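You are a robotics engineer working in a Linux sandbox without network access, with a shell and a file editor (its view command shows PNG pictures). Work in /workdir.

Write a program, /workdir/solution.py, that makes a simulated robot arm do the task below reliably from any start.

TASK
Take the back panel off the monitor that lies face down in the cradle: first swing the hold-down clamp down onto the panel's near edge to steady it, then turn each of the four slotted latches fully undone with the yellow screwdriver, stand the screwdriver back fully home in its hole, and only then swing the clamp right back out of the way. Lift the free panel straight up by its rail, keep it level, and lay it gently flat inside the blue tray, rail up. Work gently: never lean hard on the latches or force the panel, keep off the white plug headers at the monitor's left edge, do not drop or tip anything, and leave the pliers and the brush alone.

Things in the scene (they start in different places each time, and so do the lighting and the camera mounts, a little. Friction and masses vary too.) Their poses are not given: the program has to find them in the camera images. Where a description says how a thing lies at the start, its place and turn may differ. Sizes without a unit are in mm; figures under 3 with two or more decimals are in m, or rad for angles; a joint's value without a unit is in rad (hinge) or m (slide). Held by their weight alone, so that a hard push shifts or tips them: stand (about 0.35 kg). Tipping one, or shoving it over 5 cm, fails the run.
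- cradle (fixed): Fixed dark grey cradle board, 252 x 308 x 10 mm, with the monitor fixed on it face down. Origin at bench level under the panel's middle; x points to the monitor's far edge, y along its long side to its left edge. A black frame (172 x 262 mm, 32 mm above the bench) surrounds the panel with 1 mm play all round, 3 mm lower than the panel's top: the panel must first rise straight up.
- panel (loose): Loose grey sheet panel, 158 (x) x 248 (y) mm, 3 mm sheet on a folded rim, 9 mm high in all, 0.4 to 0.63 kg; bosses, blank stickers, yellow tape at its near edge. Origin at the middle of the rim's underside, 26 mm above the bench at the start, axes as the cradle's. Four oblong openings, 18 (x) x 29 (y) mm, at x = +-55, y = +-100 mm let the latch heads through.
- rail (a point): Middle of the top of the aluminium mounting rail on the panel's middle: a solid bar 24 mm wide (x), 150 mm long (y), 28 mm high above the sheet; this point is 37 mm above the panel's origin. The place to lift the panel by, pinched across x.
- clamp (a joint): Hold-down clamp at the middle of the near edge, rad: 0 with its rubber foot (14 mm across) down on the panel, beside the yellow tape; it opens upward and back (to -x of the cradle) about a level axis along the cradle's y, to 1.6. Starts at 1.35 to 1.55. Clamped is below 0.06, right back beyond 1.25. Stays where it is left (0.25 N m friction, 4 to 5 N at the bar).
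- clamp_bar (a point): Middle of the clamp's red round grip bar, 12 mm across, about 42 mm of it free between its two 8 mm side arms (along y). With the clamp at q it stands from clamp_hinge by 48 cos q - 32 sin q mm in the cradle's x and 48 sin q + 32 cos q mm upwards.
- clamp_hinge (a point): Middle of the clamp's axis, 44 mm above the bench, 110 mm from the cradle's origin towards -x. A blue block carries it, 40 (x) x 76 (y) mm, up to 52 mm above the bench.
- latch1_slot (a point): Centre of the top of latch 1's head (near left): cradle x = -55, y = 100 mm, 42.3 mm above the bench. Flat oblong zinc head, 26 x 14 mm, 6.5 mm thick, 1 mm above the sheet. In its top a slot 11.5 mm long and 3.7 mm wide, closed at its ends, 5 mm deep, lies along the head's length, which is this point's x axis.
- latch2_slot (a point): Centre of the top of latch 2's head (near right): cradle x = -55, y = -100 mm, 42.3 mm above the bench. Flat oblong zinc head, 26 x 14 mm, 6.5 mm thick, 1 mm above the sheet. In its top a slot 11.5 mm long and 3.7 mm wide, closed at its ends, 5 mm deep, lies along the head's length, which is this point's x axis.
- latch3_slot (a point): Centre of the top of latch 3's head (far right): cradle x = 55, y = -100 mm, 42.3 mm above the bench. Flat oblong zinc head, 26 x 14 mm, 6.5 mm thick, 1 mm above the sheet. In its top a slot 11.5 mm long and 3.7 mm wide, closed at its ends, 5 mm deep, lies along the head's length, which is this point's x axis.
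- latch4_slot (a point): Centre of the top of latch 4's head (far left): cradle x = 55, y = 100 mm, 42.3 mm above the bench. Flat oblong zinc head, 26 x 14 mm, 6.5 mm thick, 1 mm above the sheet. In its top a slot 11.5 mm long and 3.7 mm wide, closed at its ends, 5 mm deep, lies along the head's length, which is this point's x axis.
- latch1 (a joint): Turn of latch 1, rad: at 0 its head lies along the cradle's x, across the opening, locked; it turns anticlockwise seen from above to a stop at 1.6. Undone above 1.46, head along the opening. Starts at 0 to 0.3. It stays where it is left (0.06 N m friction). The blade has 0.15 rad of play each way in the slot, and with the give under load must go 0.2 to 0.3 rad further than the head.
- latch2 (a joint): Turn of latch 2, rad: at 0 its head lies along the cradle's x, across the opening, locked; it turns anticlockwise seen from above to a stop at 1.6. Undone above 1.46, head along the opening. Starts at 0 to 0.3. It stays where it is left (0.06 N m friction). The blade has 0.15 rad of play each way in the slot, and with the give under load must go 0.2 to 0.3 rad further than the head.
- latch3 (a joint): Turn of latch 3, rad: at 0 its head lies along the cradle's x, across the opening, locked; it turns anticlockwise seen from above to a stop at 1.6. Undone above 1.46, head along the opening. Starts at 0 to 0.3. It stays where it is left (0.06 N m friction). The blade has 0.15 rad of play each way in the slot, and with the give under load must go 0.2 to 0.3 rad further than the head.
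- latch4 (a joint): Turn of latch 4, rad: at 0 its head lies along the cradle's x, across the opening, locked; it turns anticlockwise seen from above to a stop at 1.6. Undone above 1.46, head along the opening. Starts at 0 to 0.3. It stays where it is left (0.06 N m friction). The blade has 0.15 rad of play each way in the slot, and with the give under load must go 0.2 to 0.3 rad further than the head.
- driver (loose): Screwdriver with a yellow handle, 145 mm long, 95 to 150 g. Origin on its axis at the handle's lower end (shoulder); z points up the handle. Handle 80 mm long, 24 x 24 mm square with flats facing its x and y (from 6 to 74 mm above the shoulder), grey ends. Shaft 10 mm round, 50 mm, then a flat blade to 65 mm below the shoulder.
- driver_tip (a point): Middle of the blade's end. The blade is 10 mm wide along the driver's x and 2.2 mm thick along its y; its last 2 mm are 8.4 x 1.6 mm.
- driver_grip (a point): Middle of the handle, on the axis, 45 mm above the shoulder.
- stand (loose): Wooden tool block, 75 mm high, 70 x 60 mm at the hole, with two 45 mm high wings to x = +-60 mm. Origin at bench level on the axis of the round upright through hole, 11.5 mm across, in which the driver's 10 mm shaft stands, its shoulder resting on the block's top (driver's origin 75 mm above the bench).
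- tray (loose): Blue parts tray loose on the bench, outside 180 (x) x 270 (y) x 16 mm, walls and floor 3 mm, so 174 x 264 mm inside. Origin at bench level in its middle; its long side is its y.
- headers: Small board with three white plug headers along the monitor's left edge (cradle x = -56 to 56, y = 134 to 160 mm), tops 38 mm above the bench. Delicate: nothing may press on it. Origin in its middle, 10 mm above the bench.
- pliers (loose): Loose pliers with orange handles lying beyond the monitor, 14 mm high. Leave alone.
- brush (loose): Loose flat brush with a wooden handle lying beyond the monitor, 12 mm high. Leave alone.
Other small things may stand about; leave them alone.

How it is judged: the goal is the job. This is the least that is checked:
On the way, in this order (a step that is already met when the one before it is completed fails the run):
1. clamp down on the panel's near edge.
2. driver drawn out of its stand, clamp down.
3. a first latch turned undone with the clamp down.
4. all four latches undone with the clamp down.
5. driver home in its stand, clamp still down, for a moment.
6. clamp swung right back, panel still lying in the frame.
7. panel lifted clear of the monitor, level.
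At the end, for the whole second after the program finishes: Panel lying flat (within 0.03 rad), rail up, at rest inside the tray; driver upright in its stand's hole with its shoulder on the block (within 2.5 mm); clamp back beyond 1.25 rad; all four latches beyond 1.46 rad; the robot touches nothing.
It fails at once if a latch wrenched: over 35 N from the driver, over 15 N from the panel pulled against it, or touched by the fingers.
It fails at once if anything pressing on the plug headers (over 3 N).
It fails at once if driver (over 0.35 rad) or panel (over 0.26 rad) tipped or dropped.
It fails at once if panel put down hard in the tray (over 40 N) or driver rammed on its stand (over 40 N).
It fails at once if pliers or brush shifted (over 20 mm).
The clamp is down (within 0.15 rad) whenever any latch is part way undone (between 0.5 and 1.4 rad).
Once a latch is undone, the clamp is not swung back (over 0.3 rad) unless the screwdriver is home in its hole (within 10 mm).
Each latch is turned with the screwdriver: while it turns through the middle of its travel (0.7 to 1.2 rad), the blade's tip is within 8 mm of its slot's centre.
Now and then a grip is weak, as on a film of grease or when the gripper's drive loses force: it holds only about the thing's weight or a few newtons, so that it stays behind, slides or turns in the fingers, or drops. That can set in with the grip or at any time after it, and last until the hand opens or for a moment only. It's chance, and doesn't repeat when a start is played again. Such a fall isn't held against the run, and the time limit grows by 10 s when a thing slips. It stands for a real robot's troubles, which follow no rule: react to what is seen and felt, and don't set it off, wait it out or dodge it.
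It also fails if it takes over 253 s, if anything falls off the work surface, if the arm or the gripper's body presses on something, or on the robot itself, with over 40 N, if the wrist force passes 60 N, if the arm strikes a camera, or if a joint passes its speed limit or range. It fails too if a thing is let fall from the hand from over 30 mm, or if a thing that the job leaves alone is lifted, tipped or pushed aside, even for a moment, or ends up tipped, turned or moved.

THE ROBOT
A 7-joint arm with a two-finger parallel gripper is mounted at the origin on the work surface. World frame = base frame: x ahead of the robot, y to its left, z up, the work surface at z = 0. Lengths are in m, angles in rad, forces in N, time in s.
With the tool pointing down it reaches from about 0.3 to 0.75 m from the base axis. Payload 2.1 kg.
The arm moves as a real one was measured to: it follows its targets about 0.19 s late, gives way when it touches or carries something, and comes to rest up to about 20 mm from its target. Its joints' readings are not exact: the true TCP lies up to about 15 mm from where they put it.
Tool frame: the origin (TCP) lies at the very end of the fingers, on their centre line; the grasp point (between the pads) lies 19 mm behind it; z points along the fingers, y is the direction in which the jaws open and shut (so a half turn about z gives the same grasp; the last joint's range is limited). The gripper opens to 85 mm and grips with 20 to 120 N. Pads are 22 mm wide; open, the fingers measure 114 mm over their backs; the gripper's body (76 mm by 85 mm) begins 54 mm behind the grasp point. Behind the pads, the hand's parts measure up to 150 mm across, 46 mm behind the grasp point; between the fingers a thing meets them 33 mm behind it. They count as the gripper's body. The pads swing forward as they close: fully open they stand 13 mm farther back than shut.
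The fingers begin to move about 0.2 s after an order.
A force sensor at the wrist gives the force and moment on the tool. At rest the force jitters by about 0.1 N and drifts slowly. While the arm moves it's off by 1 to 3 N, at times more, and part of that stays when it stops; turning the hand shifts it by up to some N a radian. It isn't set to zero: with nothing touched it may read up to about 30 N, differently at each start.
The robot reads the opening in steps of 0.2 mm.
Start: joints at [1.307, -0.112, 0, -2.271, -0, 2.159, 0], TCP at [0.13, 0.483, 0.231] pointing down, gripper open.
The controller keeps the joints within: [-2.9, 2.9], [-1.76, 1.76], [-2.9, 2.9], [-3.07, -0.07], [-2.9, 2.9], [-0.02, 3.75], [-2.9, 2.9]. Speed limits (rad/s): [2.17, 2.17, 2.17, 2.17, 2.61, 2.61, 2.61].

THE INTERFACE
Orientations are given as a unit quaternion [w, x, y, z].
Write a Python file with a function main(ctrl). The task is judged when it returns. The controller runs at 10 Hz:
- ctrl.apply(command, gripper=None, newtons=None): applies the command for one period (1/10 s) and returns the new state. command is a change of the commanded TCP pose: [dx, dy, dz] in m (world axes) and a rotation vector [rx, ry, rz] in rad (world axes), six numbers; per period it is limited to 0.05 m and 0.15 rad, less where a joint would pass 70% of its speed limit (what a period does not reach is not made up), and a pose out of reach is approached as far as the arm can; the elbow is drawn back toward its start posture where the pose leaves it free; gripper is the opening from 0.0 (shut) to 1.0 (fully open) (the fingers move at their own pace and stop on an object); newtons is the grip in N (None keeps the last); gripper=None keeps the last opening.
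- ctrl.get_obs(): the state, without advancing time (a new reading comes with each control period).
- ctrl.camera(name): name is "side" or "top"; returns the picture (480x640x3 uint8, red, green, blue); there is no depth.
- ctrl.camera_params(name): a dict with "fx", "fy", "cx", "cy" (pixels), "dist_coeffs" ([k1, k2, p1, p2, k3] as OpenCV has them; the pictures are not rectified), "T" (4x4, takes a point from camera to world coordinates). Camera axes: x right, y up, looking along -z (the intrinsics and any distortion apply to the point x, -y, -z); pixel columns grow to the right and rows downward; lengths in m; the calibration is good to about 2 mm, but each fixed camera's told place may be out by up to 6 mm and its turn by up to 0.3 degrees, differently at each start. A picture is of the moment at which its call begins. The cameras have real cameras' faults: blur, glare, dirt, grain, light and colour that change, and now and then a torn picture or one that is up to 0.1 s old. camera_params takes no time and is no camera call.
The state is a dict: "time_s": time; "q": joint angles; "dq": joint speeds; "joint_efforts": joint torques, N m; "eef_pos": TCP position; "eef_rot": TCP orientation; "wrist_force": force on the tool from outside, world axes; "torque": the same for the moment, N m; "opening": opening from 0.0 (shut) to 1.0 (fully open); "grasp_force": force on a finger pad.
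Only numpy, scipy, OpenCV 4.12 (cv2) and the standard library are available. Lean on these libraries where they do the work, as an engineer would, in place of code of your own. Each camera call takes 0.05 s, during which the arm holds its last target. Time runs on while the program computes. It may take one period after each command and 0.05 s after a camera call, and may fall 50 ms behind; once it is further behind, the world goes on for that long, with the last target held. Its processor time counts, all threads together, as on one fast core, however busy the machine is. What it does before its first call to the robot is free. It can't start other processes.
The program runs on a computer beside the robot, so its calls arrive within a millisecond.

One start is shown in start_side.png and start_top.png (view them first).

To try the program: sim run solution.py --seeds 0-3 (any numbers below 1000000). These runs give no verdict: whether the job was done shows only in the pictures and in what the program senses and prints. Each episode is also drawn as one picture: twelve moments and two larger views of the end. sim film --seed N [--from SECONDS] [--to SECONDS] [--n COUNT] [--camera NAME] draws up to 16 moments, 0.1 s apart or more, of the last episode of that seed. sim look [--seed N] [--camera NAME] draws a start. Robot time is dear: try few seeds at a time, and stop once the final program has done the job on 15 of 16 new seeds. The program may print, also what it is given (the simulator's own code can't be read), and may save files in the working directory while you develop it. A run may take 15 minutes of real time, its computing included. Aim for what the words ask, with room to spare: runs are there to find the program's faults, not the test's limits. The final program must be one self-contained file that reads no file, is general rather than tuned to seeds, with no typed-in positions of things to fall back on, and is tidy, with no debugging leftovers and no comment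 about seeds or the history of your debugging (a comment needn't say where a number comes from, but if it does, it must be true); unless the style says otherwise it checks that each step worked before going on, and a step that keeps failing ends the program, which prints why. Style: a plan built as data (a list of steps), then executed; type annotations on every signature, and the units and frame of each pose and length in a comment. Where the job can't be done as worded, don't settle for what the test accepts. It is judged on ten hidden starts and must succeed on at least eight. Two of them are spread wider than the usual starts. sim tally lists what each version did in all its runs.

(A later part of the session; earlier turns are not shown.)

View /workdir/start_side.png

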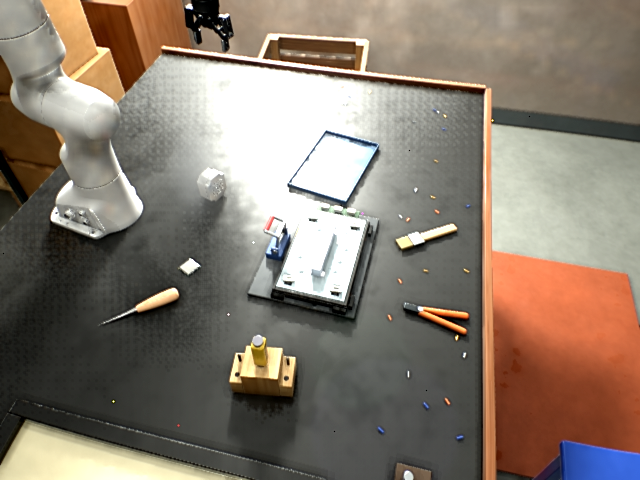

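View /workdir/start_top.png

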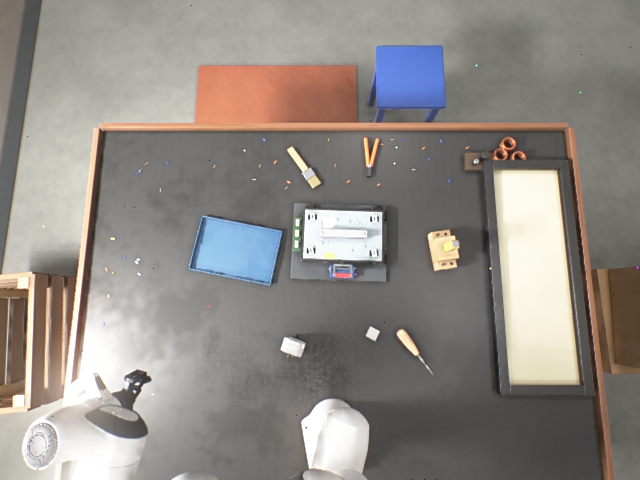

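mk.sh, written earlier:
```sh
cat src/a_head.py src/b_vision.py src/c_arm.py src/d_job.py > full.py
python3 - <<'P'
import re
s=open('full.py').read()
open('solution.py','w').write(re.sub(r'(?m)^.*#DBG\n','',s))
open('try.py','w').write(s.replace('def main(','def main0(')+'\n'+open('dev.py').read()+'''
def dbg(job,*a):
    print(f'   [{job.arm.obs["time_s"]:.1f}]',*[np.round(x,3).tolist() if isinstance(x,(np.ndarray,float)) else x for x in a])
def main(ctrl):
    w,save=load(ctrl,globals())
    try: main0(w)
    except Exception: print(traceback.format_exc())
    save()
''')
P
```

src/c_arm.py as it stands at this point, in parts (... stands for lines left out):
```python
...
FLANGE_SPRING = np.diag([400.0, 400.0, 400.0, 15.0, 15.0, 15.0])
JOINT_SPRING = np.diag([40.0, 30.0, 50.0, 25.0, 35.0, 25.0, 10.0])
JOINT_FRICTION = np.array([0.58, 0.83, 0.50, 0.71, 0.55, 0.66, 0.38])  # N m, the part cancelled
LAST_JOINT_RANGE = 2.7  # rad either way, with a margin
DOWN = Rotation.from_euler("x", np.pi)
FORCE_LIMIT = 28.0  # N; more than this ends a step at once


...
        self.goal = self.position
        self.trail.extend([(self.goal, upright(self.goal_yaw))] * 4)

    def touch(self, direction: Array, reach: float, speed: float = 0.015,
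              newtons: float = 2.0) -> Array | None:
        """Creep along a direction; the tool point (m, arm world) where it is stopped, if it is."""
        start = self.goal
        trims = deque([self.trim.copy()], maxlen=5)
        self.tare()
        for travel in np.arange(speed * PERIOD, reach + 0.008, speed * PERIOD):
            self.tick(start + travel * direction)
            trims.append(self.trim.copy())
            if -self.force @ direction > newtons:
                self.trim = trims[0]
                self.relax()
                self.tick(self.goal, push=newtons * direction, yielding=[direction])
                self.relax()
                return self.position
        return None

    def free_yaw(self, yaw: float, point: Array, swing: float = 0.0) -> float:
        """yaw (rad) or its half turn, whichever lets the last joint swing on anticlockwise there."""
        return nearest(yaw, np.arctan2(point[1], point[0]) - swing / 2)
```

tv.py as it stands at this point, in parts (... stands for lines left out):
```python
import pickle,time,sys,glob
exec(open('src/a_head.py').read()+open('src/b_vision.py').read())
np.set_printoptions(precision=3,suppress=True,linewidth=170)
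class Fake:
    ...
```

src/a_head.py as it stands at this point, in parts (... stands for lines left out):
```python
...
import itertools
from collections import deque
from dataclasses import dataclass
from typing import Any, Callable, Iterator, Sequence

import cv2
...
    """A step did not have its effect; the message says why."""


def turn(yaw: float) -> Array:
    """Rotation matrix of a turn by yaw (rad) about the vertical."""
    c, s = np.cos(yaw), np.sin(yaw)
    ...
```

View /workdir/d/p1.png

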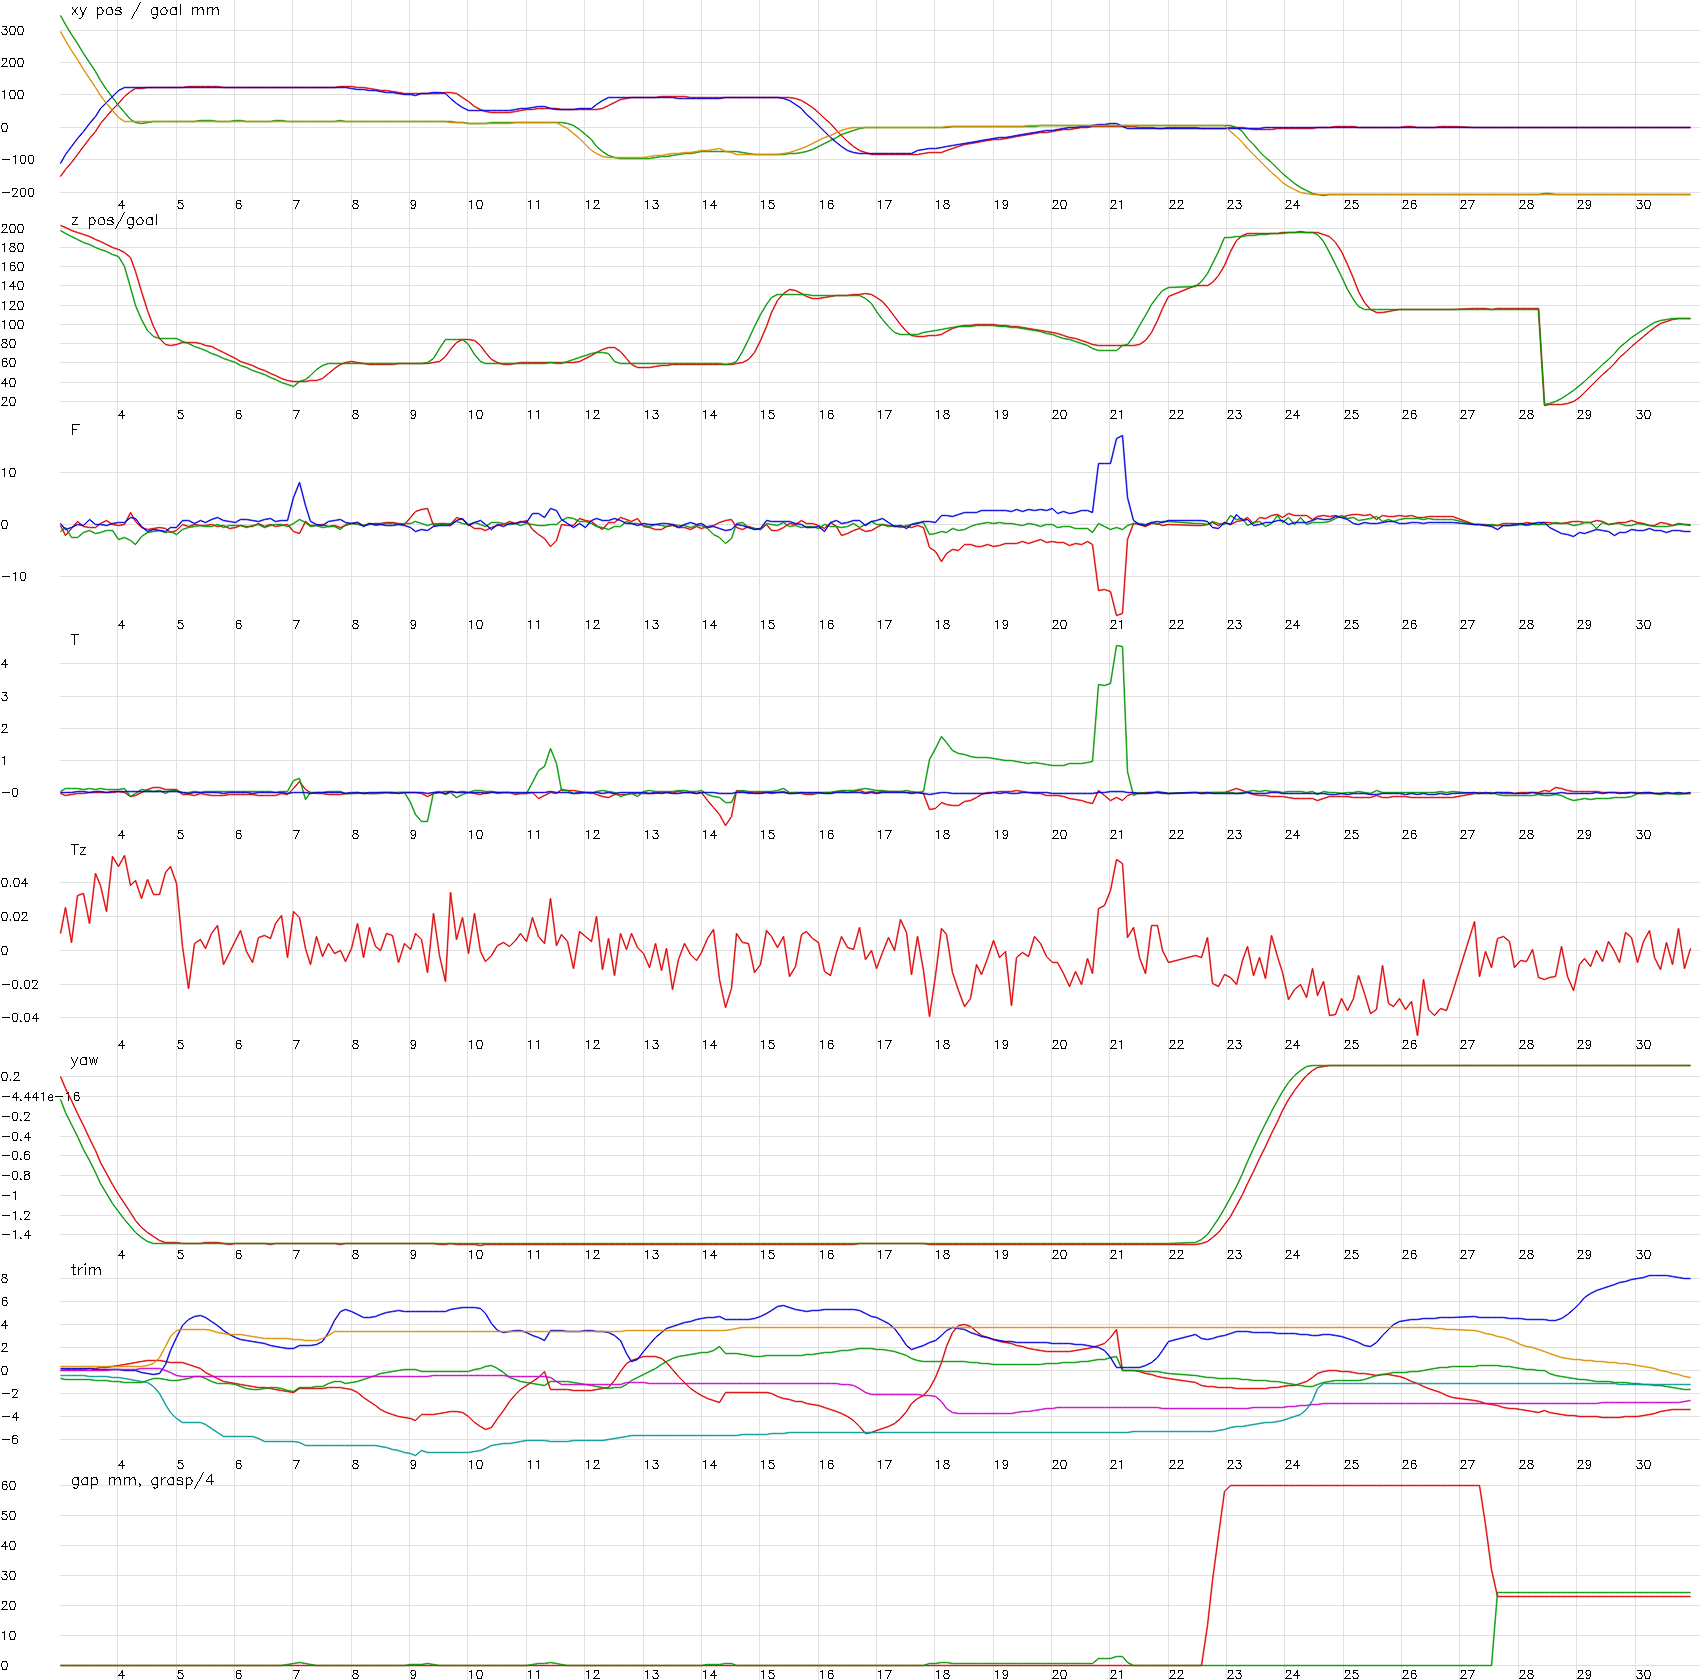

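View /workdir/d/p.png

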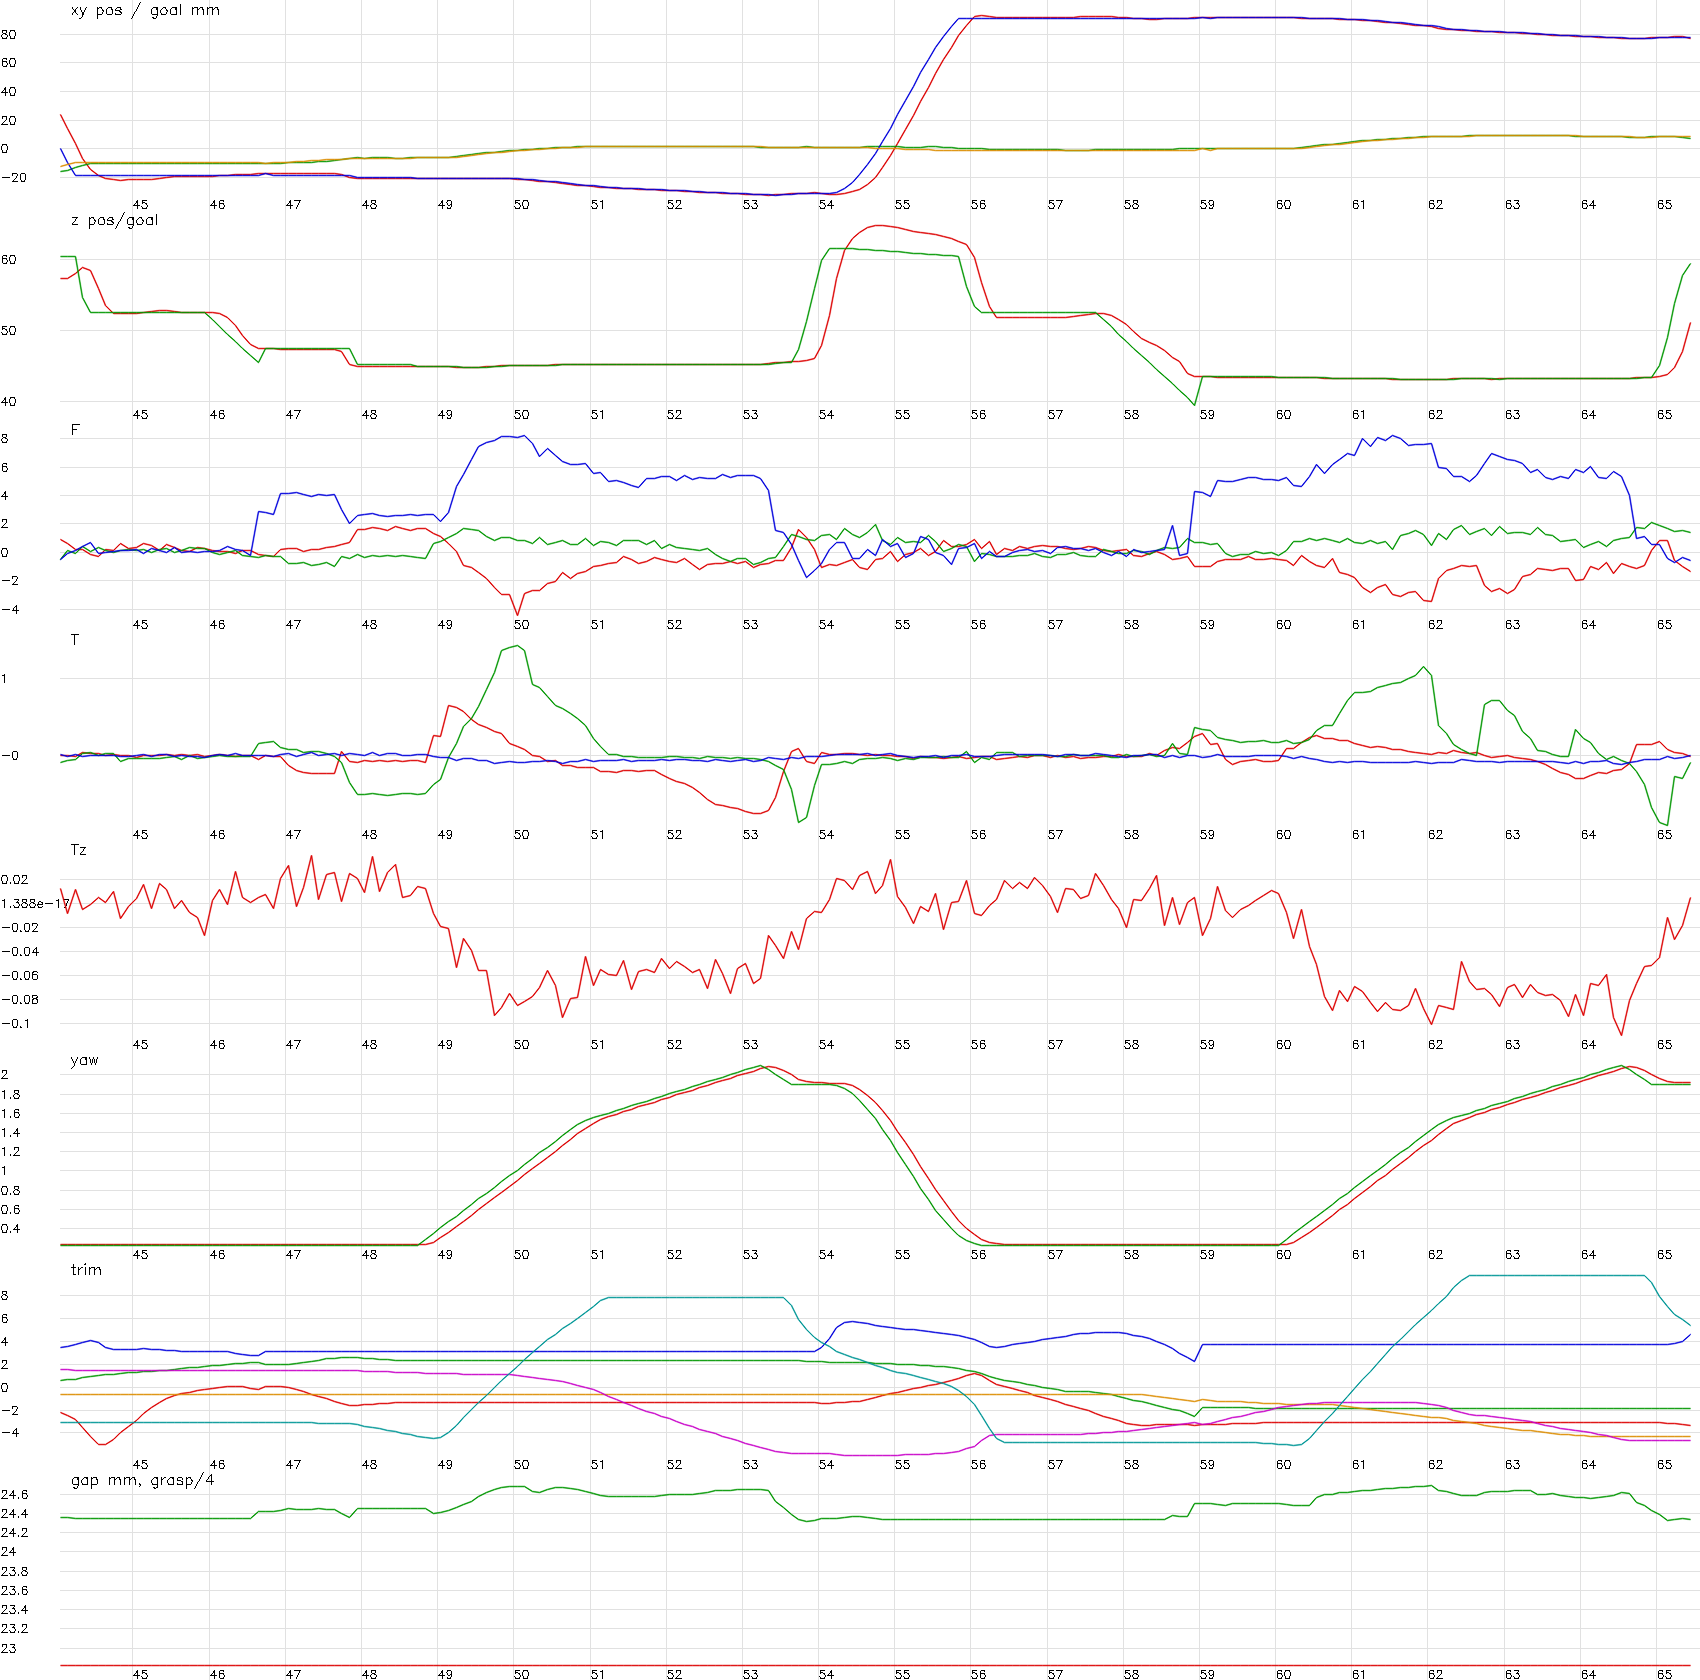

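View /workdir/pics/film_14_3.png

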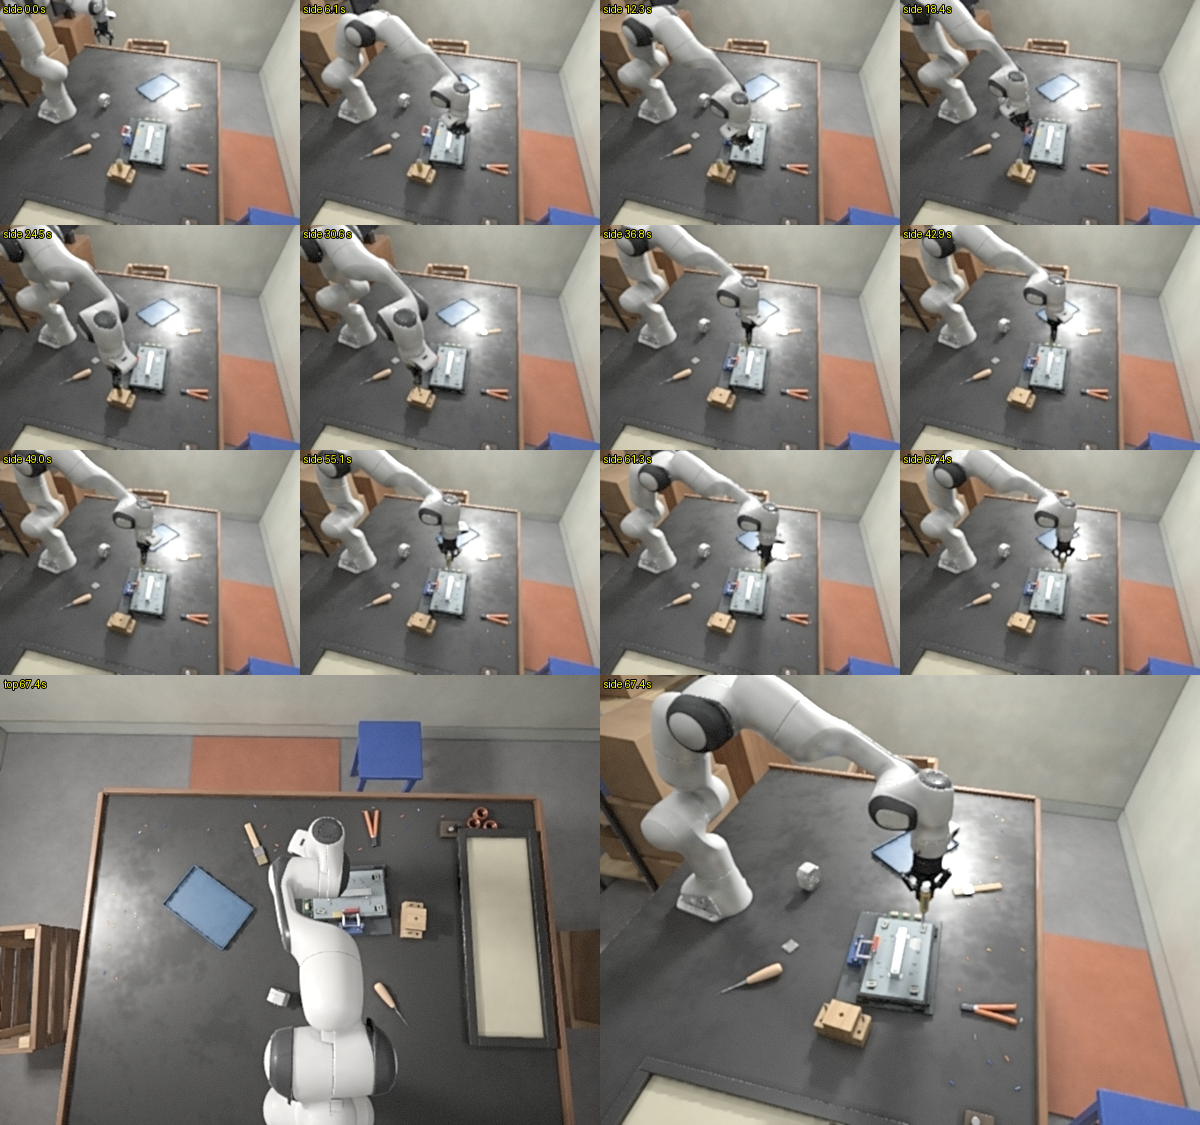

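```bash
cd /workdir; python3 - <<'E'
s=open('src/c_arm.py').read()
a=s.index('    def path('); b=s.index('    def relax')
s=s[:a]+'''    def move(self, *points: Array, yaw: float | None = None, speed: float = 0.3) -> None:
        """Move freely to each point (m, arm world) in turn; the first leg turns to yaw (rad)."""
        for point in points:
            start, start_yaw = self.goal, self.goal_yaw
            swing = 0.0 if yaw is None else yaw - start_yaw
            length = np.linalg.norm(point - start)
            seconds = max(1.9 * length / speed, 1.9 * abs(swing) / 1.35, np.sqrt(length / 0.09))
            for u in [*np.linspace(0, 1, int(seconds / PERIOD) + 2)[1:], 1.0]:
                eased = u ** 3 * (10 - 15 * u + 6 * u * u)
                self.tick(start + eased * (point - start), start_yaw + eased * swing)
                if np.linalg.norm(self.force) > FORCE_LIMIT:
                    self.relax()
                    raise StepFailed("the hand ran into something")

    def rise(self, z: float) -> None:
        """Go straight up to height z (m, arm world), unless already above it."""
        if self.goal[2] < z - 0.001:
            self.move(np.r_[self.goal[:2], z])

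'''+s[b:]
a=s.index('    def touch(')
s=s[:a]+'''    def touch(self, direction: Array, reach: float, speed: float = 0.015,
              newtons: float = 2.0) -> Array:
        """Creep up to reach (m) along a direction; the tool point (m, arm world) where it stops."""
        self.hold(0.3)
        self.tare()
        start = self.goal
        trims = deque([self.trim.copy()], maxlen=5)
        for travel in np.arange(speed * PERIOD, reach + 0.005, speed * PERIOD):
            self.tick(start + travel * direction)
            trims.append(self.trim.copy())
            if -self.force @ direction > newtons:
                self.trim = trims[0]
                self.relax()
                self.tick(self.goal, push=newtons * direction, yielding=[direction])
                self.relax()
                return self.position
        raise NothingFelt("nothing was felt where something should be")

    def grip(self, newtons: float, width: float) -> None:
        """Shut the jaws on a thing width (m) across, giving way to it sideways."""
        self.set_jaws(0.0, newtons)
        across = self.rotation.apply(Y)
        for _ in range(10):
            self.tick(self.goal, yielding=[across])
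        self.relax()
        if not -0.003 < self.gap - width < 0.0005 or self.obs["grasp_force"] < 0.6 * newtons:
            raise StepFailed(f"poor grip: {self.gap * 1000:.1f} mm, {self.obs['grasp_force']:.0f} N")


def roomy_yaw(yaw: float, point: Array, swing: float = 0.0) -> float:
    """yaw (rad) or its half turn, whichever leaves the last joint more room.

    The hand works at point (m, arm world) and will turn anticlockwise by swing (rad) there.
    """
    return nearest(yaw, np.arctan2(point[1], point[0]) - swing / 2)


'''
s=s.replace("LAST_JOINT_RANGE = 2.7  # rad either way, with a margin\n","").replace("FORCE_LIMIT = 28.0","FORCE_LIMIT = 18.0")
open('src/c_arm.py','w').write(s)
s=open('src/a_head.py').read()
s=s.replace('''def turn(yaw''','''class NothingFelt(StepFailed):
    """A move that should have ended in a contact did not."""


def turn(yaw''',1).replace("Callable, Iterator,","Callable,")
open('src/a_head.py','w').write(s)
E
cat > src/d_job.py <<'E'
# ---------------------------------------------------------------------------- the job

FINGER_HALF_WIDTH = 0.011  # m, along the hand's x
FINGER_HALF_DEPTH = 0.011  # of the shut fingertips; m, along the hand's y
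BAR_RADIUS = 0.006  # m
HANDLE_HOLD = 0.035  # TCP above the driver's shoulder, m
RAIL_HOLD_Z = 0.041  # TCP above the bench when it grips the rail, m
SLOT_START = 0.15  # middle of the range of angles a latch starts in, rad
TRAVEL_Z = 0.185  # of the TCP, clear of the standing driver; m


class Job:
    """What is known of the scene, and the steps of the job."""

    def __init__(self, ctrl: Any) -> None:
        self.ctrl = ctrl
        self.arm = Arm(ctrl)
        self.panel_seen = np.zeros((2, 3))  # place in the top and the side view, camera world
        self.stand_seen = np.zeros((2, 3))  # likewise
        self.tray_seen = np.zeros((2, 3))  # likewise
        self.handle_yaw = 0.0  # rad, arm world
        self.cradle = np.zeros(3)  # place, arm world
        self.bench_z = 0.0  # m, arm world
        self.home = np.zeros(3)  # TCP holding the driver in its stand; m, arm world
        self.blade_yaw = 0.0  # hand's yaw with the blade along the cradle's x; rad, arm world
        self.slot_angles = dict.fromkeys(LATCHES, SLOT_START)  # rad, cradle frame

    def at(self, x: float, y: float, z: float) -> Array:
        """Arm-world position (m) of a cradle-frame one."""
        return placed(self.cradle, (x, y, z)) + self.bench_z * Z

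    def local(self, point: Array) -> Array:
        """Cradle-frame position (m) of an arm-world one."""
        return (point - self.at(0, 0, 0)) @ turn(self.cradle[2])

    def along(self, vector: Vector) -> Array:
        """Arm-world form of a cradle-frame vector."""
        return turn(self.cradle[2]) @ vector

    def from_camera(self, place: Array, z: float) -> Array:
        """Arm-world position (m) at height z (m) over a place seen by the top camera."""
        return self.at(*(np.r_[place[:2] - self.panel_seen[0, :2], z] @ turn(self.panel_seen[0, 2])))

    def feel(self, direction: Array, reach: float, speed: float = 0.012) -> Array:
        """Touch along a cradle-frame direction and back off; the contact (m, cradle frame)."""
        contact = self.arm.touch(self.along(direction), reach, speed, 1.5)
        dbg(self, 'feel', direction, self.local(contact) * 1e3, self.arm.force)  #DBG
        self.arm.move(contact - 0.004 * self.along(direction))
        return self.local(contact)

    def clamp_seen(self) -> float:
        """The clamp's angle (rad) as the side camera shows it."""
        angle = clamp_angle(View(self.ctrl, "side", 3), self.panel_seen[1])
        dbg(self, 'clamp seen', angle)  #DBG
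        return angle

    def look(self) -> None:
        """Find the panel, the stand, the driver's flats and the tray."""
        top, side = View(self.ctrl, "top"), View(self.ctrl, "side")
        self.panel_seen = find_panel(top, side)
        mismatch = (self.panel_seen[1] - self.panel_seen[0]) * [1, 1, 0]
        self.stand_seen = find_stand(top, side, mismatch)
        self.tray_seen = find_tray(top, side, mismatch)
        self.handle_yaw = handle_yaw((top, side), self.stand_seen)
        self.cradle = self.panel_seen[0] + 0.3 * mismatch
        dbg(self, self.panel_seen, self.stand_seen[0], self.tray_seen[0], self.handle_yaw)  #DBG
        if clamp_angle(top, self.panel_seen[0]) < 1.1:
            raise StepFailed("the open clamp is not beside what was taken for the panel")

    def feel_rail(self) -> None:
        """Place the cradle in the arm's world by touching the sheet and the rail, fingers shut."""
        arm = self.arm
        arm.set_jaws(0.0, 60.0)
        arm.rise(TRAVEL_Z)
        arm.tare()
        arm.move(self.at(0.047, 0, TRAVEL_Z), self.at(0.047, 0, 0.07),
                 yaw=roomy_yaw(self.cradle[2] + np.pi / 2, self.cradle), speed=0.4)
        self.bench_z += self.feel(-Z, 0.06, 0.02)[2] - SHEET_Z
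        arm.move(self.at(0.047, 0, 0.053))
        far = self.feel(-X, 0.05, 0.018)[0]
        beside = far - 2 * (RAIL_HALF[0] + FINGER_HALF_DEPTH) - 0.008
        arm.rise(self.bench_z + 0.074)
        arm.move(self.at(beside, 0, 0.074), self.at(beside, 0, 0.053))
        near = self.feel(X, 0.02)[0]
        if abs(far - near - 2 * (RAIL_HALF[0] + FINGER_HALF_DEPTH)) > 0.008:
            raise StepFailed("what the fingers touched is not as wide as the rail")
        self.cradle[:2] += self.along([(far + near) / 2, 0, 0])[:2]
        arm.rise(self.bench_z + 0.074)
        arm.move(self.at(0, 0.11, 0.074), self.at(0, 0.11, 0.053))
        end = self.feel(-Y, 0.05, 0.018)[1]
        self.cradle[:2] += self.along([0, end - RAIL_HALF[1] - FINGER_HALF_WIDTH, 0])[:2]
        dbg(self, 'cradle', (self.cradle - self.panel_seen[0]) * 1e3, self.bench_z * 1e3)  #DBG

    def push_clamp(self, start: float, stop: float) -> bool:
        """Push the bar round from angle start to stop (rad) with the shut fingers.

        Returns whether it came up against a stop.
        """
        arm = self.arm
        way = np.sign(start - stop)  # along the cradle's x
        forward = way * self.along(X)

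        def fingertip(angle: float) -> Array:
            """TCP (m, arm world) with a finger's back on the bar; below 0 it goes on level."""
            bar = bar_at(max(angle, 0.0)) - 0.03 * min(angle, 0.0) * X
            return self.at(*bar) - (BAR_RADIUS + FINGER_HALF_DEPTH) * forward - 0.009 * Z

        approach = fingertip(start) - 0.006 * forward
        arm.set_jaws(0.0, 60.0)
        arm.rise(self.bench_z + 0.125)
        arm.move(np.r_[approach[:2], arm.goal[2]], approach,
                 yaw=roomy_yaw(self.cradle[2] + np.pi / 2, self.cradle))
        arm.hold(0.3)
        arm.tare()
        trim, push, stopped = arm.trim.copy(), np.zeros(3), False
        for angle in [*np.arange(start, stop, -0.04 * way), *[stop] * 5]:
            push += 0.5 * (-0.7 * arm.force - push)
            arm.tick(fingertip(angle), push=push)
            stopped = np.linalg.norm(arm.force) > (14.0 if abs(angle - stop) < 0.8 else 22.0)
            if stopped:
                break
        dbg(self, 'clamp', angle, self.local(arm.position) * 1e3, arm.force)  #DBG
        arm.trim = trim
        arm.relax()
        arm.hold(0.2)
        arm.move(arm.goal - 0.002 * forward)
        arm.rise(self.bench_z + 0.15)
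        return stopped

    def close_clamp(self) -> None:
        """Swing the clamp down until its foot stops on the panel."""
        if not self.push_clamp(1.55, -0.5) or self.clamp_seen() > 0.25:
            raise StepFailed("the clamp is not down")

    def open_clamp(self) -> None:
        """Swing the clamp right back."""
        self.push_clamp(0.0, 1.5)
        if self.clamp_seen() < 1.3:
            raise StepFailed("the clamp is not right back")

    def draw_driver(self) -> None:
        """Grip the driver's handle and draw it out of the stand."""
        arm = self.arm
        if not self.home.any():
            self.home = self.from_camera(self.stand_seen[0], STAND_TOP_Z + HANDLE_HOLD)
        self.handle_yaw = roomy_yaw(self.handle_yaw, self.home)
        arm.set_jaws(0.065)
        arm.rise(self.bench_z + TRAVEL_Z)
        arm.move(np.r_[self.home[:2], arm.goal[2]], self.home, yaw=self.handle_yaw)
        arm.settle()
        arm.tare()
        arm.grip(100.0, 0.024)
        dbg(self, 'grip', arm.gap * 1e3, arm.obs['grasp_force'], arm.force, (arm.position - self.home) * 1e3)  #DBG
        self.home = arm.position
        arm.load = -1.2 * Z
        arm.move(self.home + 0.075 * Z, speed=0.07)
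        dbg(self, 'exit', arm.force, (arm.position - self.home) * 1e3)  #DBG
        arm.move(self.home + 0.115 * Z)
        arm.hold(0.3)
        dbg(self, 'lifted', arm.gap * 1e3, arm.force)  #DBG
        if arm.gap < 0.018:
            arm.load = np.zeros(3)
            raise StepFailed("the driver stayed behind")
        arm.set_tool((HANDLE_HOLD + BLADE_REACH) * Z)

    def shift_tip(self, reading_error: Vector) -> None:
        """Correct the tool point, found to read too far by reading_error (m, cradle frame)."""
        arm = self.arm
        arm.set_tool(arm.tool - arm.rotation.inv().apply(self.along(reading_error)))

    def gauge_blade(self) -> None:
        """Learn where the blade's tip is in the hand by touching the rail with it."""
        arm = self.arm
        self.blade_yaw = roomy_yaw(self.cradle[2] + SLOT_START, self.cradle, 2.0) - SLOT_START
        arm.rise(self.bench_z + 0.12)
        arm.move(self.at(0, 0.05, 0.12), self.at(0, 0.05, 0.075), yaw=self.blade_yaw + SLOT_START)
        self.shift_tip((self.feel(-Z, 0.025)[2] - RAIL_TOP_Z) * Z)
        far = self.feel_side(0.036, 0.05)
        near = self.feel_side(far - 0.041, 0.05)
        self.shift_tip((far + near) / 2 * X)
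        arm.rise(self.bench_z + 0.07)
        arm.move(self.at(0, 0.09, 0.07), self.at(0, 0.09, 0.055))
        self.shift_tip((self.feel(-Y, 0.028)[1] - RAIL_HALF[1] - 0.001) * Y)
        self.half = (far - near) / 2
        dbg(self, 'tool', arm.tool * 1e3, 'width', (far - near) * 1e3)  #DBG

    def feel_side(self, x: float, y: float) -> float:
        """Lower the blade at x, y (m, cradle frame), touch the rail's side; x of the contact."""
        self.arm.rise(self.bench_z + 0.07)
        self.arm.move(self.at(x, y, 0.07), self.at(x, y, 0.055))
        return self.feel(-np.sign(x) * X, 0.035)[0]

    def gauge_turn(self) -> None:
        """Correct the cradle's yaw from where the rail's other end is."""
        error = self.feel_side(0.024, -0.06) - self.half
        pivot = self.at(0, 0.05, 0)
        self.cradle[2] += error / 0.11
        self.blade_yaw += error / 0.11
        self.cradle[:2] += (pivot - self.at(0, 0.05, 0))[:2]
        dbg(self, 'yaw fix', error / 0.11)  #DBG

    def enter_slot(self, latch: int, shift: float, twist: float) -> float | None:
        """Slide the blade across a latch's head until it drops into the slot.

        shift (m, along the slot) and twist (rad) vary the attempt. Returns the height of the
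        head's top (m, arm world), or None if the blade did not drop in.
        """
        arm = self.arm
        angle = self.slot_angles[latch]
        lengthwise, across = self.along(turn(angle) @ X), self.along(turn(angle) @ Y)
        centre = self.at(*LATCHES[latch], HEAD_TOP_Z) + shift * lengthwise
        start = centre - 0.0035 * across
        arm.rise(self.bench_z + 0.053)
        arm.move(np.r_[start[:2], arm.goal[2]], start + 0.005 * Z, yaw=self.blade_yaw + angle + twist)
        arm.settle(0.0008, 1.0)
        top = centre[2] = arm.touch(-Z, 0.012, 0.008, 1.5)[2]
        dbg(self, 'land', latch, (self.local(arm.position) - [*LATCHES[latch], HEAD_TOP_Z]) * 1e3)  #DBG
        for i, offset in enumerate(np.arange(-0.0035, 0.0045, 0.0003)):
            arm.tick(centre + offset * across, self.blade_yaw + angle + twist + 0.08 * np.sin(0.8 * i),
                     push=-4 * Z, yielding=[Z])
            if arm.position[2] < top - 0.001:
                break
        else:
            arm.relax()
            return None
        dbg(self, 'in', (self.local(arm.position) - [*LATCHES[latch], HEAD_TOP_Z]) * 1e3, arm.force)  #DBG
        middle = arm.position - 0.0005 * across
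        for i in range(25):
            if arm.position[2] < top - 0.004:
                break
            arm.tick(middle + 0.0018 * np.sin(0.5 * i) * lengthwise + 0.0008 * np.sin(0.8 * i) * across,
                     self.blade_yaw + angle + 0.12 * np.sin(0.65 * i), push=-4 * Z, yielding=[Z])
        dbg(self, 'seated', i, (self.local(arm.position) - [*LATCHES[latch], HEAD_TOP_Z]) * 1e3, (top - arm.position[2]) * 1e3)  #DBG
        arm.relax()
        return top

    def undo_latch(self, latch: int) -> None:
        """Find a latch's slot and turn it until its stop is felt."""
        arm = self.arm
        for shift, twist in ((0, 0), (0.002, 0.06), (-0.002, -0.06), (0.004, -0.06), (-0.004, 0.06)):
            top = self.enter_slot(latch, shift, twist)
            if top is not None:
                break
        else:
            raise StepFailed("the blade does not find the slot")
        angle = arm.goal_yaw - self.blade_yaw
        torques = []
        while angle < 2.3:
            angle += 0.07 if angle < 1.55 else 0.02
            arm.tick(arm.position, self.blade_yaw + angle, push=-3 * Z, yielding=[X, Y, Z])
            torques.append(-arm.torque[2])
            if angle > 1.7 and np.mean(torques[-2:]) > np.median(torques[-14:-4]) + 0.045:
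                break
        dbg(self, 'turned', arm.yaw - self.blade_yaw, np.array(torques[-14:]), (self.local(arm.position) - [*LATCHES[latch], HEAD_TOP_Z]) * 1e3, (top - arm.position[2]) * 1e3)  #DBG
        for back in (0.12, 0.22, 0.28, 0.28, 0.28):
            arm.tick(arm.position, self.blade_yaw + angle - back, yielding=[X, Y, Z])
        arm.relax()
        arm.rise(self.bench_z + 0.055)
        arm.hold(0.2)

    def stow_driver(self) -> None:
        """Stand the driver back in its hole, down to its shoulder, and let go."""
        arm = self.arm
        arm.rise(self.bench_z + 0.11)
        arm.set_tool((0, 0, 0))
        arm.move(np.r_[self.home[:2], arm.goal[2]], self.home + (BLADE_REACH + 0.008) * Z,
                 yaw=self.handle_yaw)
        arm.settle(0.0006)
        for _ in range(4):
            left = arm.touch(-Z, arm.goal[2] - self.home[2] + 0.012, 0.02, 2.5)[2] - self.home[2]
            dbg(self, 'stow', (arm.position - self.home) * 1e3, arm.force)  #DBG
            if left < 0.004:
                break
            middle = arm.position
            for i in range(70):
                radius = 0.0005 + 0.00008 * i
                arm.tick(middle + radius * turn(0.55 * i) @ X, push=-3 * Z, yielding=[Z])
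                if arm.position[2] < middle[2] - 0.002:
                    break
            arm.relax()
        else:
            raise StepFailed("the driver does not go into its hole")
        self.home = arm.position
        arm.load = np.zeros(3)
        arm.set_jaws(0.065)
        arm.hold(0.8)
        arm.rise(self.bench_z + TRAVEL_Z)

    def lift_panel(self) -> None:
        """Grip the rail and lift the panel straight up, off the latches and out of the frame."""
        arm = self.arm
        arm.set_jaws(0.05)
        arm.rise(self.bench_z + 0.125)
        arm.move(self.at(0, 0, 0.125), self.at(0, 0, RAIL_HOLD_Z),
                 yaw=roomy_yaw(self.cradle[2] + np.pi / 2, self.cradle))
        arm.settle()
        arm.tare()
        arm.grip(110.0, 0.024)
        dbg(self, 'grip', arm.gap * 1e3, arm.obs['grasp_force'], arm.force, self.local(arm.position) * 1e3)  #DBG
        start = arm.position
        for height in np.arange(0.001, 0.024, 0.001):
            arm.load = -min(5.0, 800 * height) * Z
            arm.tick(start + height * Z)
            if -arm.force[2] > 12.0:
                raise StepFailed("the panel is caught")
        arm.move(start + 0.1 * Z, speed=0.12)
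        arm.hold(0.3)
        dbg(self, 'lifted', arm.gap * 1e3, arm.force, arm.torque)  #DBG
        arm.load = arm.force[2] * Z

    def lay_panel(self) -> None:
        """Carry the panel over the tray and set it down on the tray's floor."""
        arm = self.arm
        rest = self.from_camera(self.tray_seen[0], RAIL_HOLD_Z - 0.026 + 0.003)
        yaw = self.tray_seen[0, 2] + self.cradle[2] - self.panel_seen[0, 2] + np.pi / 2
        arm.move(np.r_[rest[:2], arm.goal[2]], rest + 0.045 * Z, yaw=roomy_yaw(yaw, rest), speed=0.25)
        arm.settle()
        View(self.ctrl, "top", 3), View(self.ctrl, "side", 3)
        arm.move(rest + 0.023 * Z)
        View(self.ctrl, "top", 3), View(self.ctrl, "side", 3)
        contact = arm.touch(-Z, 0.035, 0.012, 3.0)
        dbg(self, 'down', (contact - rest) * 1e3, arm.force, arm.torque)  #DBG
        arm.set_jaws(0.05)
        arm.load = np.zeros(3)
        arm.hold(0.8)
        arm.rise(0.15)
        arm.move(np.array([0.2, 0.45, 0.25]))
        View(self.ctrl, "top"), View(self.ctrl, "side")


@dataclass(frozen=True)
class Step:
    """One entry of the plan: a method of Job that raises StepFailed unless it has worked."""

    name: str
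    action: Callable[..., None]
    arguments: tuple[Any, ...] = ()
    tries: int = 3


PLAN = [
    Step("find the things", Job.look),
    Step("feel where the rail is", Job.feel_rail),
    Step("swing the clamp down", Job.close_clamp),
    Step("draw the driver", Job.draw_driver),
    Step("gauge the blade", Job.gauge_blade),
    Step("undo latch 1", Job.undo_latch, (1,)),
    Step("undo latch 4", Job.undo_latch, (4,)),
    Step("gauge the rail's turn", Job.gauge_turn),
    Step("undo latch 3", Job.undo_latch, (3,)),
    Step("undo latch 2", Job.undo_latch, (2,)),
    Step("stand the driver home", Job.stow_driver),
    Step("swing the clamp back", Job.open_clamp),
    Step("lift the panel", Job.lift_panel),
    Step("lay the panel in the tray", Job.lay_panel),
]


def main(ctrl: Any) -> None:
    """Execute the plan; a step that keeps failing ends the program."""
    job = Job(ctrl)
    for step in PLAN:
        for _ in range(1):
            try:
                step.action(job, *step.arguments)
                break
            except StepFailed as failure:
                print(f"{step.name}: {failure}")
        else:
            print(f"Stopped: could not {step.name}.")
            return
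    print("Done: the panel lies in the tray.")
E
sh mk.sh; sim run try.py --seeds 4-5
```

```text
seed 4: ran (138.23 s, 1.23 s of it while the program computed)
  peaks (forces smoothed over 0.04 s; joint_speed as a share of its limit): {'wrist_N': 17.04, 'joint_speed': 0.54}
  printed:
       [0.0] [[0.61, -0.069, -0.564], [0.613, -0.071, -0.557]] [0.465, -0.348, 0.275] [0.434, 0.286, 0.694] 0.799
       [8.6] feel [-0.0, -0.0, -1.0] [47.195, 0.712, 41.347] [-1.099, 0.706, 4.39]
       [10.9] feel [-1.0, -0.0, -0.0] [34.885, 0.486, 53.318] [2.622, -1.207, -1.427]
       [14.7] feel [1.0, 0.0, 0.0] [-12.707, -0.4, 54.529] [-0.754, 0.456, 0.624]
       [19.6] feel [-0.0, -1.0, -0.0] [0.512, 85.039, 52.984] [1.646, 1.98, -0.624]
       [20.0] cradle [9.762, -7.113, 0.0] 6.347
       [27.8] clamp -0.05 [-83.039, -0.316, 66.62] [-11.702, 6.425, -6.01]
       [29.4] clamp seen 0.06
       [36.4] grip 22.825 97.031 [0.093, 0.334, -1.118] [0.471, -0.455, -0.114]
       [38.6] exit [0.262, -0.248, -1.108] [0.126, 0.054, 75.657]
       [39.7] lifted 22.825 [0.125, 0.14, -1.134]
       [44.8] feel [-0.0, -0.0, -1.0] [0.423, 49.974, 62.811] [-0.447, 0.031, 2.808]
       [48.9] feel [-1.0, -0.0, -0.0] [21.929, 50.427, 55.519] [1.527, -1.255, -0.722]
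       [53.1] feel [1.0, 0.0, 0.0] [-8.685, 49.61, 54.431] [-2.203, 0.979, 0.811]
       [57.6] feel [-0.0, -1.0, -0.0] [0.869, 75.616, 55.042] [0.915, 1.946, -0.467]
       [58.0] tool [-6.488, -1.368, 99.816] width 30.614
       [61.8] land 1 [1.527, -3.018, -0.104]
       [63.5] in [-1.611, 0.378, -2.673] [0.757, -0.686, 4.056]
       [63.7] seated 2 [-0.807, 0.857, -4.708] 4.604
       [67.7] turned 1.945 [0.075, 0.069, 0.058, 0.062, 0.067, 0.079, 0.057, 0.043, 0.083, 0.089, 0.094, 0.101, 0.119, 0.131] [2.431, -0.832, -5.451] 5.346
       [74.0] land 4 [1.559, -3.023, 0.966]
       [75.6] in [-0.025, -1.176, -0.74] [0.051, 0.53, 0.543]
       [75.7] seated 1 [-1.009, -0.861, -3.477] 4.442
       [79.7] turned 1.925 [0.076, 0.084, 0.087, 0.09, 0.079, 0.081, 0.083, 0.084, 0.057, 0.071, 0.09, 0.13, 0.123, 0.157] [2.432, -2.709, -4.679] 5.644
       [85.5] feel [-1.0, -0.0, -0.0] [13.154, -58.858, 55.809] [2.122, -1.484, -0.685]
       [85.9] yaw fix -0.02
       [91.2] land 3 [1.307, -3.227, 0.096]
       [92.7] in [-0.181, -0.584, -1.026] [1.496, -1.057, 0.224]
       [95.2] seated 24 [0.149, -0.954, -2.481] 2.577
       [100.9] turned 2.278 [0.057, 0.079, 0.058, 0.063, 0.075, 0.072, 0.081, 0.06, 0.081, 0.058, 0.078, 0.064, 0.103, 0.076] [5.088, -4.35, -2.245] 2.341
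       [107.8] land 2 [1.362, -3.049, -0.915]
       [108.6] in [-0.278, -1.887, -2.187] [1.841, -0.796, 0.755]
       [111.1] seated 24 [0.061, -1.874, -3.517] 2.603
       [116.8] turned 2.271 [0.096, 0.108, 0.108, 0.087, 0.076, 0.085, 0.092, 0.095, 0.082, 0.099, 0.086, 0.083, 0.095, 0.095] [5.022, -4.705, -3.135] 2.221
       [127.3] stow [0.067, 0.007, -0.308] [-1.335, 1.01, 4.993]
       [135.3] clamp 0.88 [-79.454, 0.683, 99.283] [8.893, -5.299, 12.053]
       [136.7] clamp seen 0.72
    swing the clamp back: the clamp is not right back
    Stopped: could not swing the clamp back.
    log 2
seed 5: ran (143.49 s, 1.09 s of it while the program computed)
  peaks (forces smoothed over 0.04 s; joint_speed as a share of its limit): {'wrist_N': 16.79, 'joint_speed': 0.61}
  printed:
       [0.0] [[0.583, -0.11, -0.616], [0.584, -0.111, -0.611]] [0.43, -0.325, 0.098] [0.502, 0.434, -0.416] 0.687
       [8.6] feel [-0.0, -0.0, -1.0] [47.022, 0.975, 41.072] [-1.037, 1.187, 5.393]
       [11.0] feel [-1.0, -0.0, -0.0] [32.694, 0.637, 53.426] [2.387, -1.503, -0.874]
       [14.8] feel [1.0, 0.0, 0.0] [-14.634, -0.228, 54.568] [-0.736, 0.394, 1.057]
       [19.8] feel [-0.0, -1.0, -0.0] [0.48, 83.065, 52.988] [1.971, 2.288, -0.306]
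       [20.2] cradle [5.926, -7.933, 0.0] 6.072
       [28.1] clamp -0.09 [-81.754, -0.006, 65.776] [-10.997, 7.338, -5.473]
       [29.7] clamp seen -0.02
       [36.2] grip 22.825 97.686 [0.092, 0.191, -0.173] [0.6, -0.232, -0.157]
       [38.4] exit [-0.07, -0.147, -1.249] [0.0, 0.029, 75.651]
       [39.5] lifted 22.825 [-0.315, -0.147, -1.17]
       [44.1] feel [-0.0, -0.0, -1.0] [0.621, 49.751, 63.088] [-0.789, 0.046, 3.002]
       [48.2] feel [-1.0, -0.0, -0.0] [22.349, 50.474, 55.549] [1.235, -1.343, -0.55]
       [52.3] feel [1.0, 0.0, 0.0] [-8.748, 49.809, 54.461] [-1.87, 0.947, 0.533]
       [56.8] feel [-0.0, -1.0, -0.0] [0.529, 75.648, 55.197] [1.058, 1.676, 0.22]
       [57.2] tool [-6.673, -1.357, 100.092] width 31.097
       [61.0] land 1 [1.679, -2.972, -0.099]
       [62.7] in [-1.668, 0.705, -2.581] [1.445, -0.58, 2.963]
       [63.0] seated 3 [-0.967, 0.768, -4.927] 4.828
       [66.9] turned 1.967 [-0.362, -0.37, -0.379, -0.377, -0.369, -0.367, -0.387, -0.378, -0.382, -0.375, -0.365, -0.348, -0.327, -0.306] [1.993, -0.653, -5.35] 5.252
       [72.8] land 4 [1.321, -3.28, 1.028]
       [74.5] in [-1.041, -0.396, -2.226] [1.458, -0.305, 0.306]
       [74.6] seated 1 [-0.734, -0.039, -4.261] 5.289
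       [78.7] turned 1.946 [-0.367, -0.372, -0.37, -0.363, -0.381, -0.38, -0.372, -0.392, -0.395, -0.381, -0.371, -0.359, -0.345, -0.309] [2.146, -2.568, -4.597] 5.624
       [84.5] feel [-1.0, -0.0, -0.0] [12.9, -58.81, 55.844] [2.054, -1.578, -0.429]
       [84.9] yaw fix -0.024
       [90.2] land 3 [1.059, -3.237, 0.14]
       [96.7] land 3 [3.573, -2.877, 0.105]
       [97.9] in [0.738, -0.496, -2.105] [1.622, -1.074, 1.139]
       [99.0] seated 11 [1.772, -0.513, -4.792] 4.897
       [103.1] turned 1.968 [-0.373, -0.373, -0.377, -0.37, -0.374, -0.36, -0.368, -0.362, -0.346, -0.394, -0.386, -0.338, -0.328, -0.322] [4.817, -2.757, -5.186] 5.291
       [109.6] land 2 [1.248, -2.991, -0.843]
       [116.1] land 2 [4.001, -2.726, -0.992]
       [116.7] in [1.83, -2.104, -2.247] [1.319, 1.249, 0.606]
       [118.3] seated 16 [1.834, -1.652, -5.452] 4.46
       [122.5] turned 1.974 [-0.326, -0.293, -0.329, -0.324, -0.328, -0.344, -0.343, -0.342, -0.32, -0.35, -0.325, -0.279, -0.293, -0.25] [4.883, -4.184, -5.831] 4.839
       [132.8] stow [0.293, -0.145, -0.101] [-0.837, 0.764, 4.252]
       [140.4] clamp 0.84 [-78.01, 0.46, 99.214] [7.581, -6.51, 11.524]
       [141.8] clamp seen 0.68
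    swing the clamp back: the clamp is not right back
    Stopped: could not swing the clamp back.
    log 1
seed 4 drawn, picture: /workdir/pics/film_16_4.png
seed 5 drawn, picture: /workdir/pics/film_16_5.png
2 run
```

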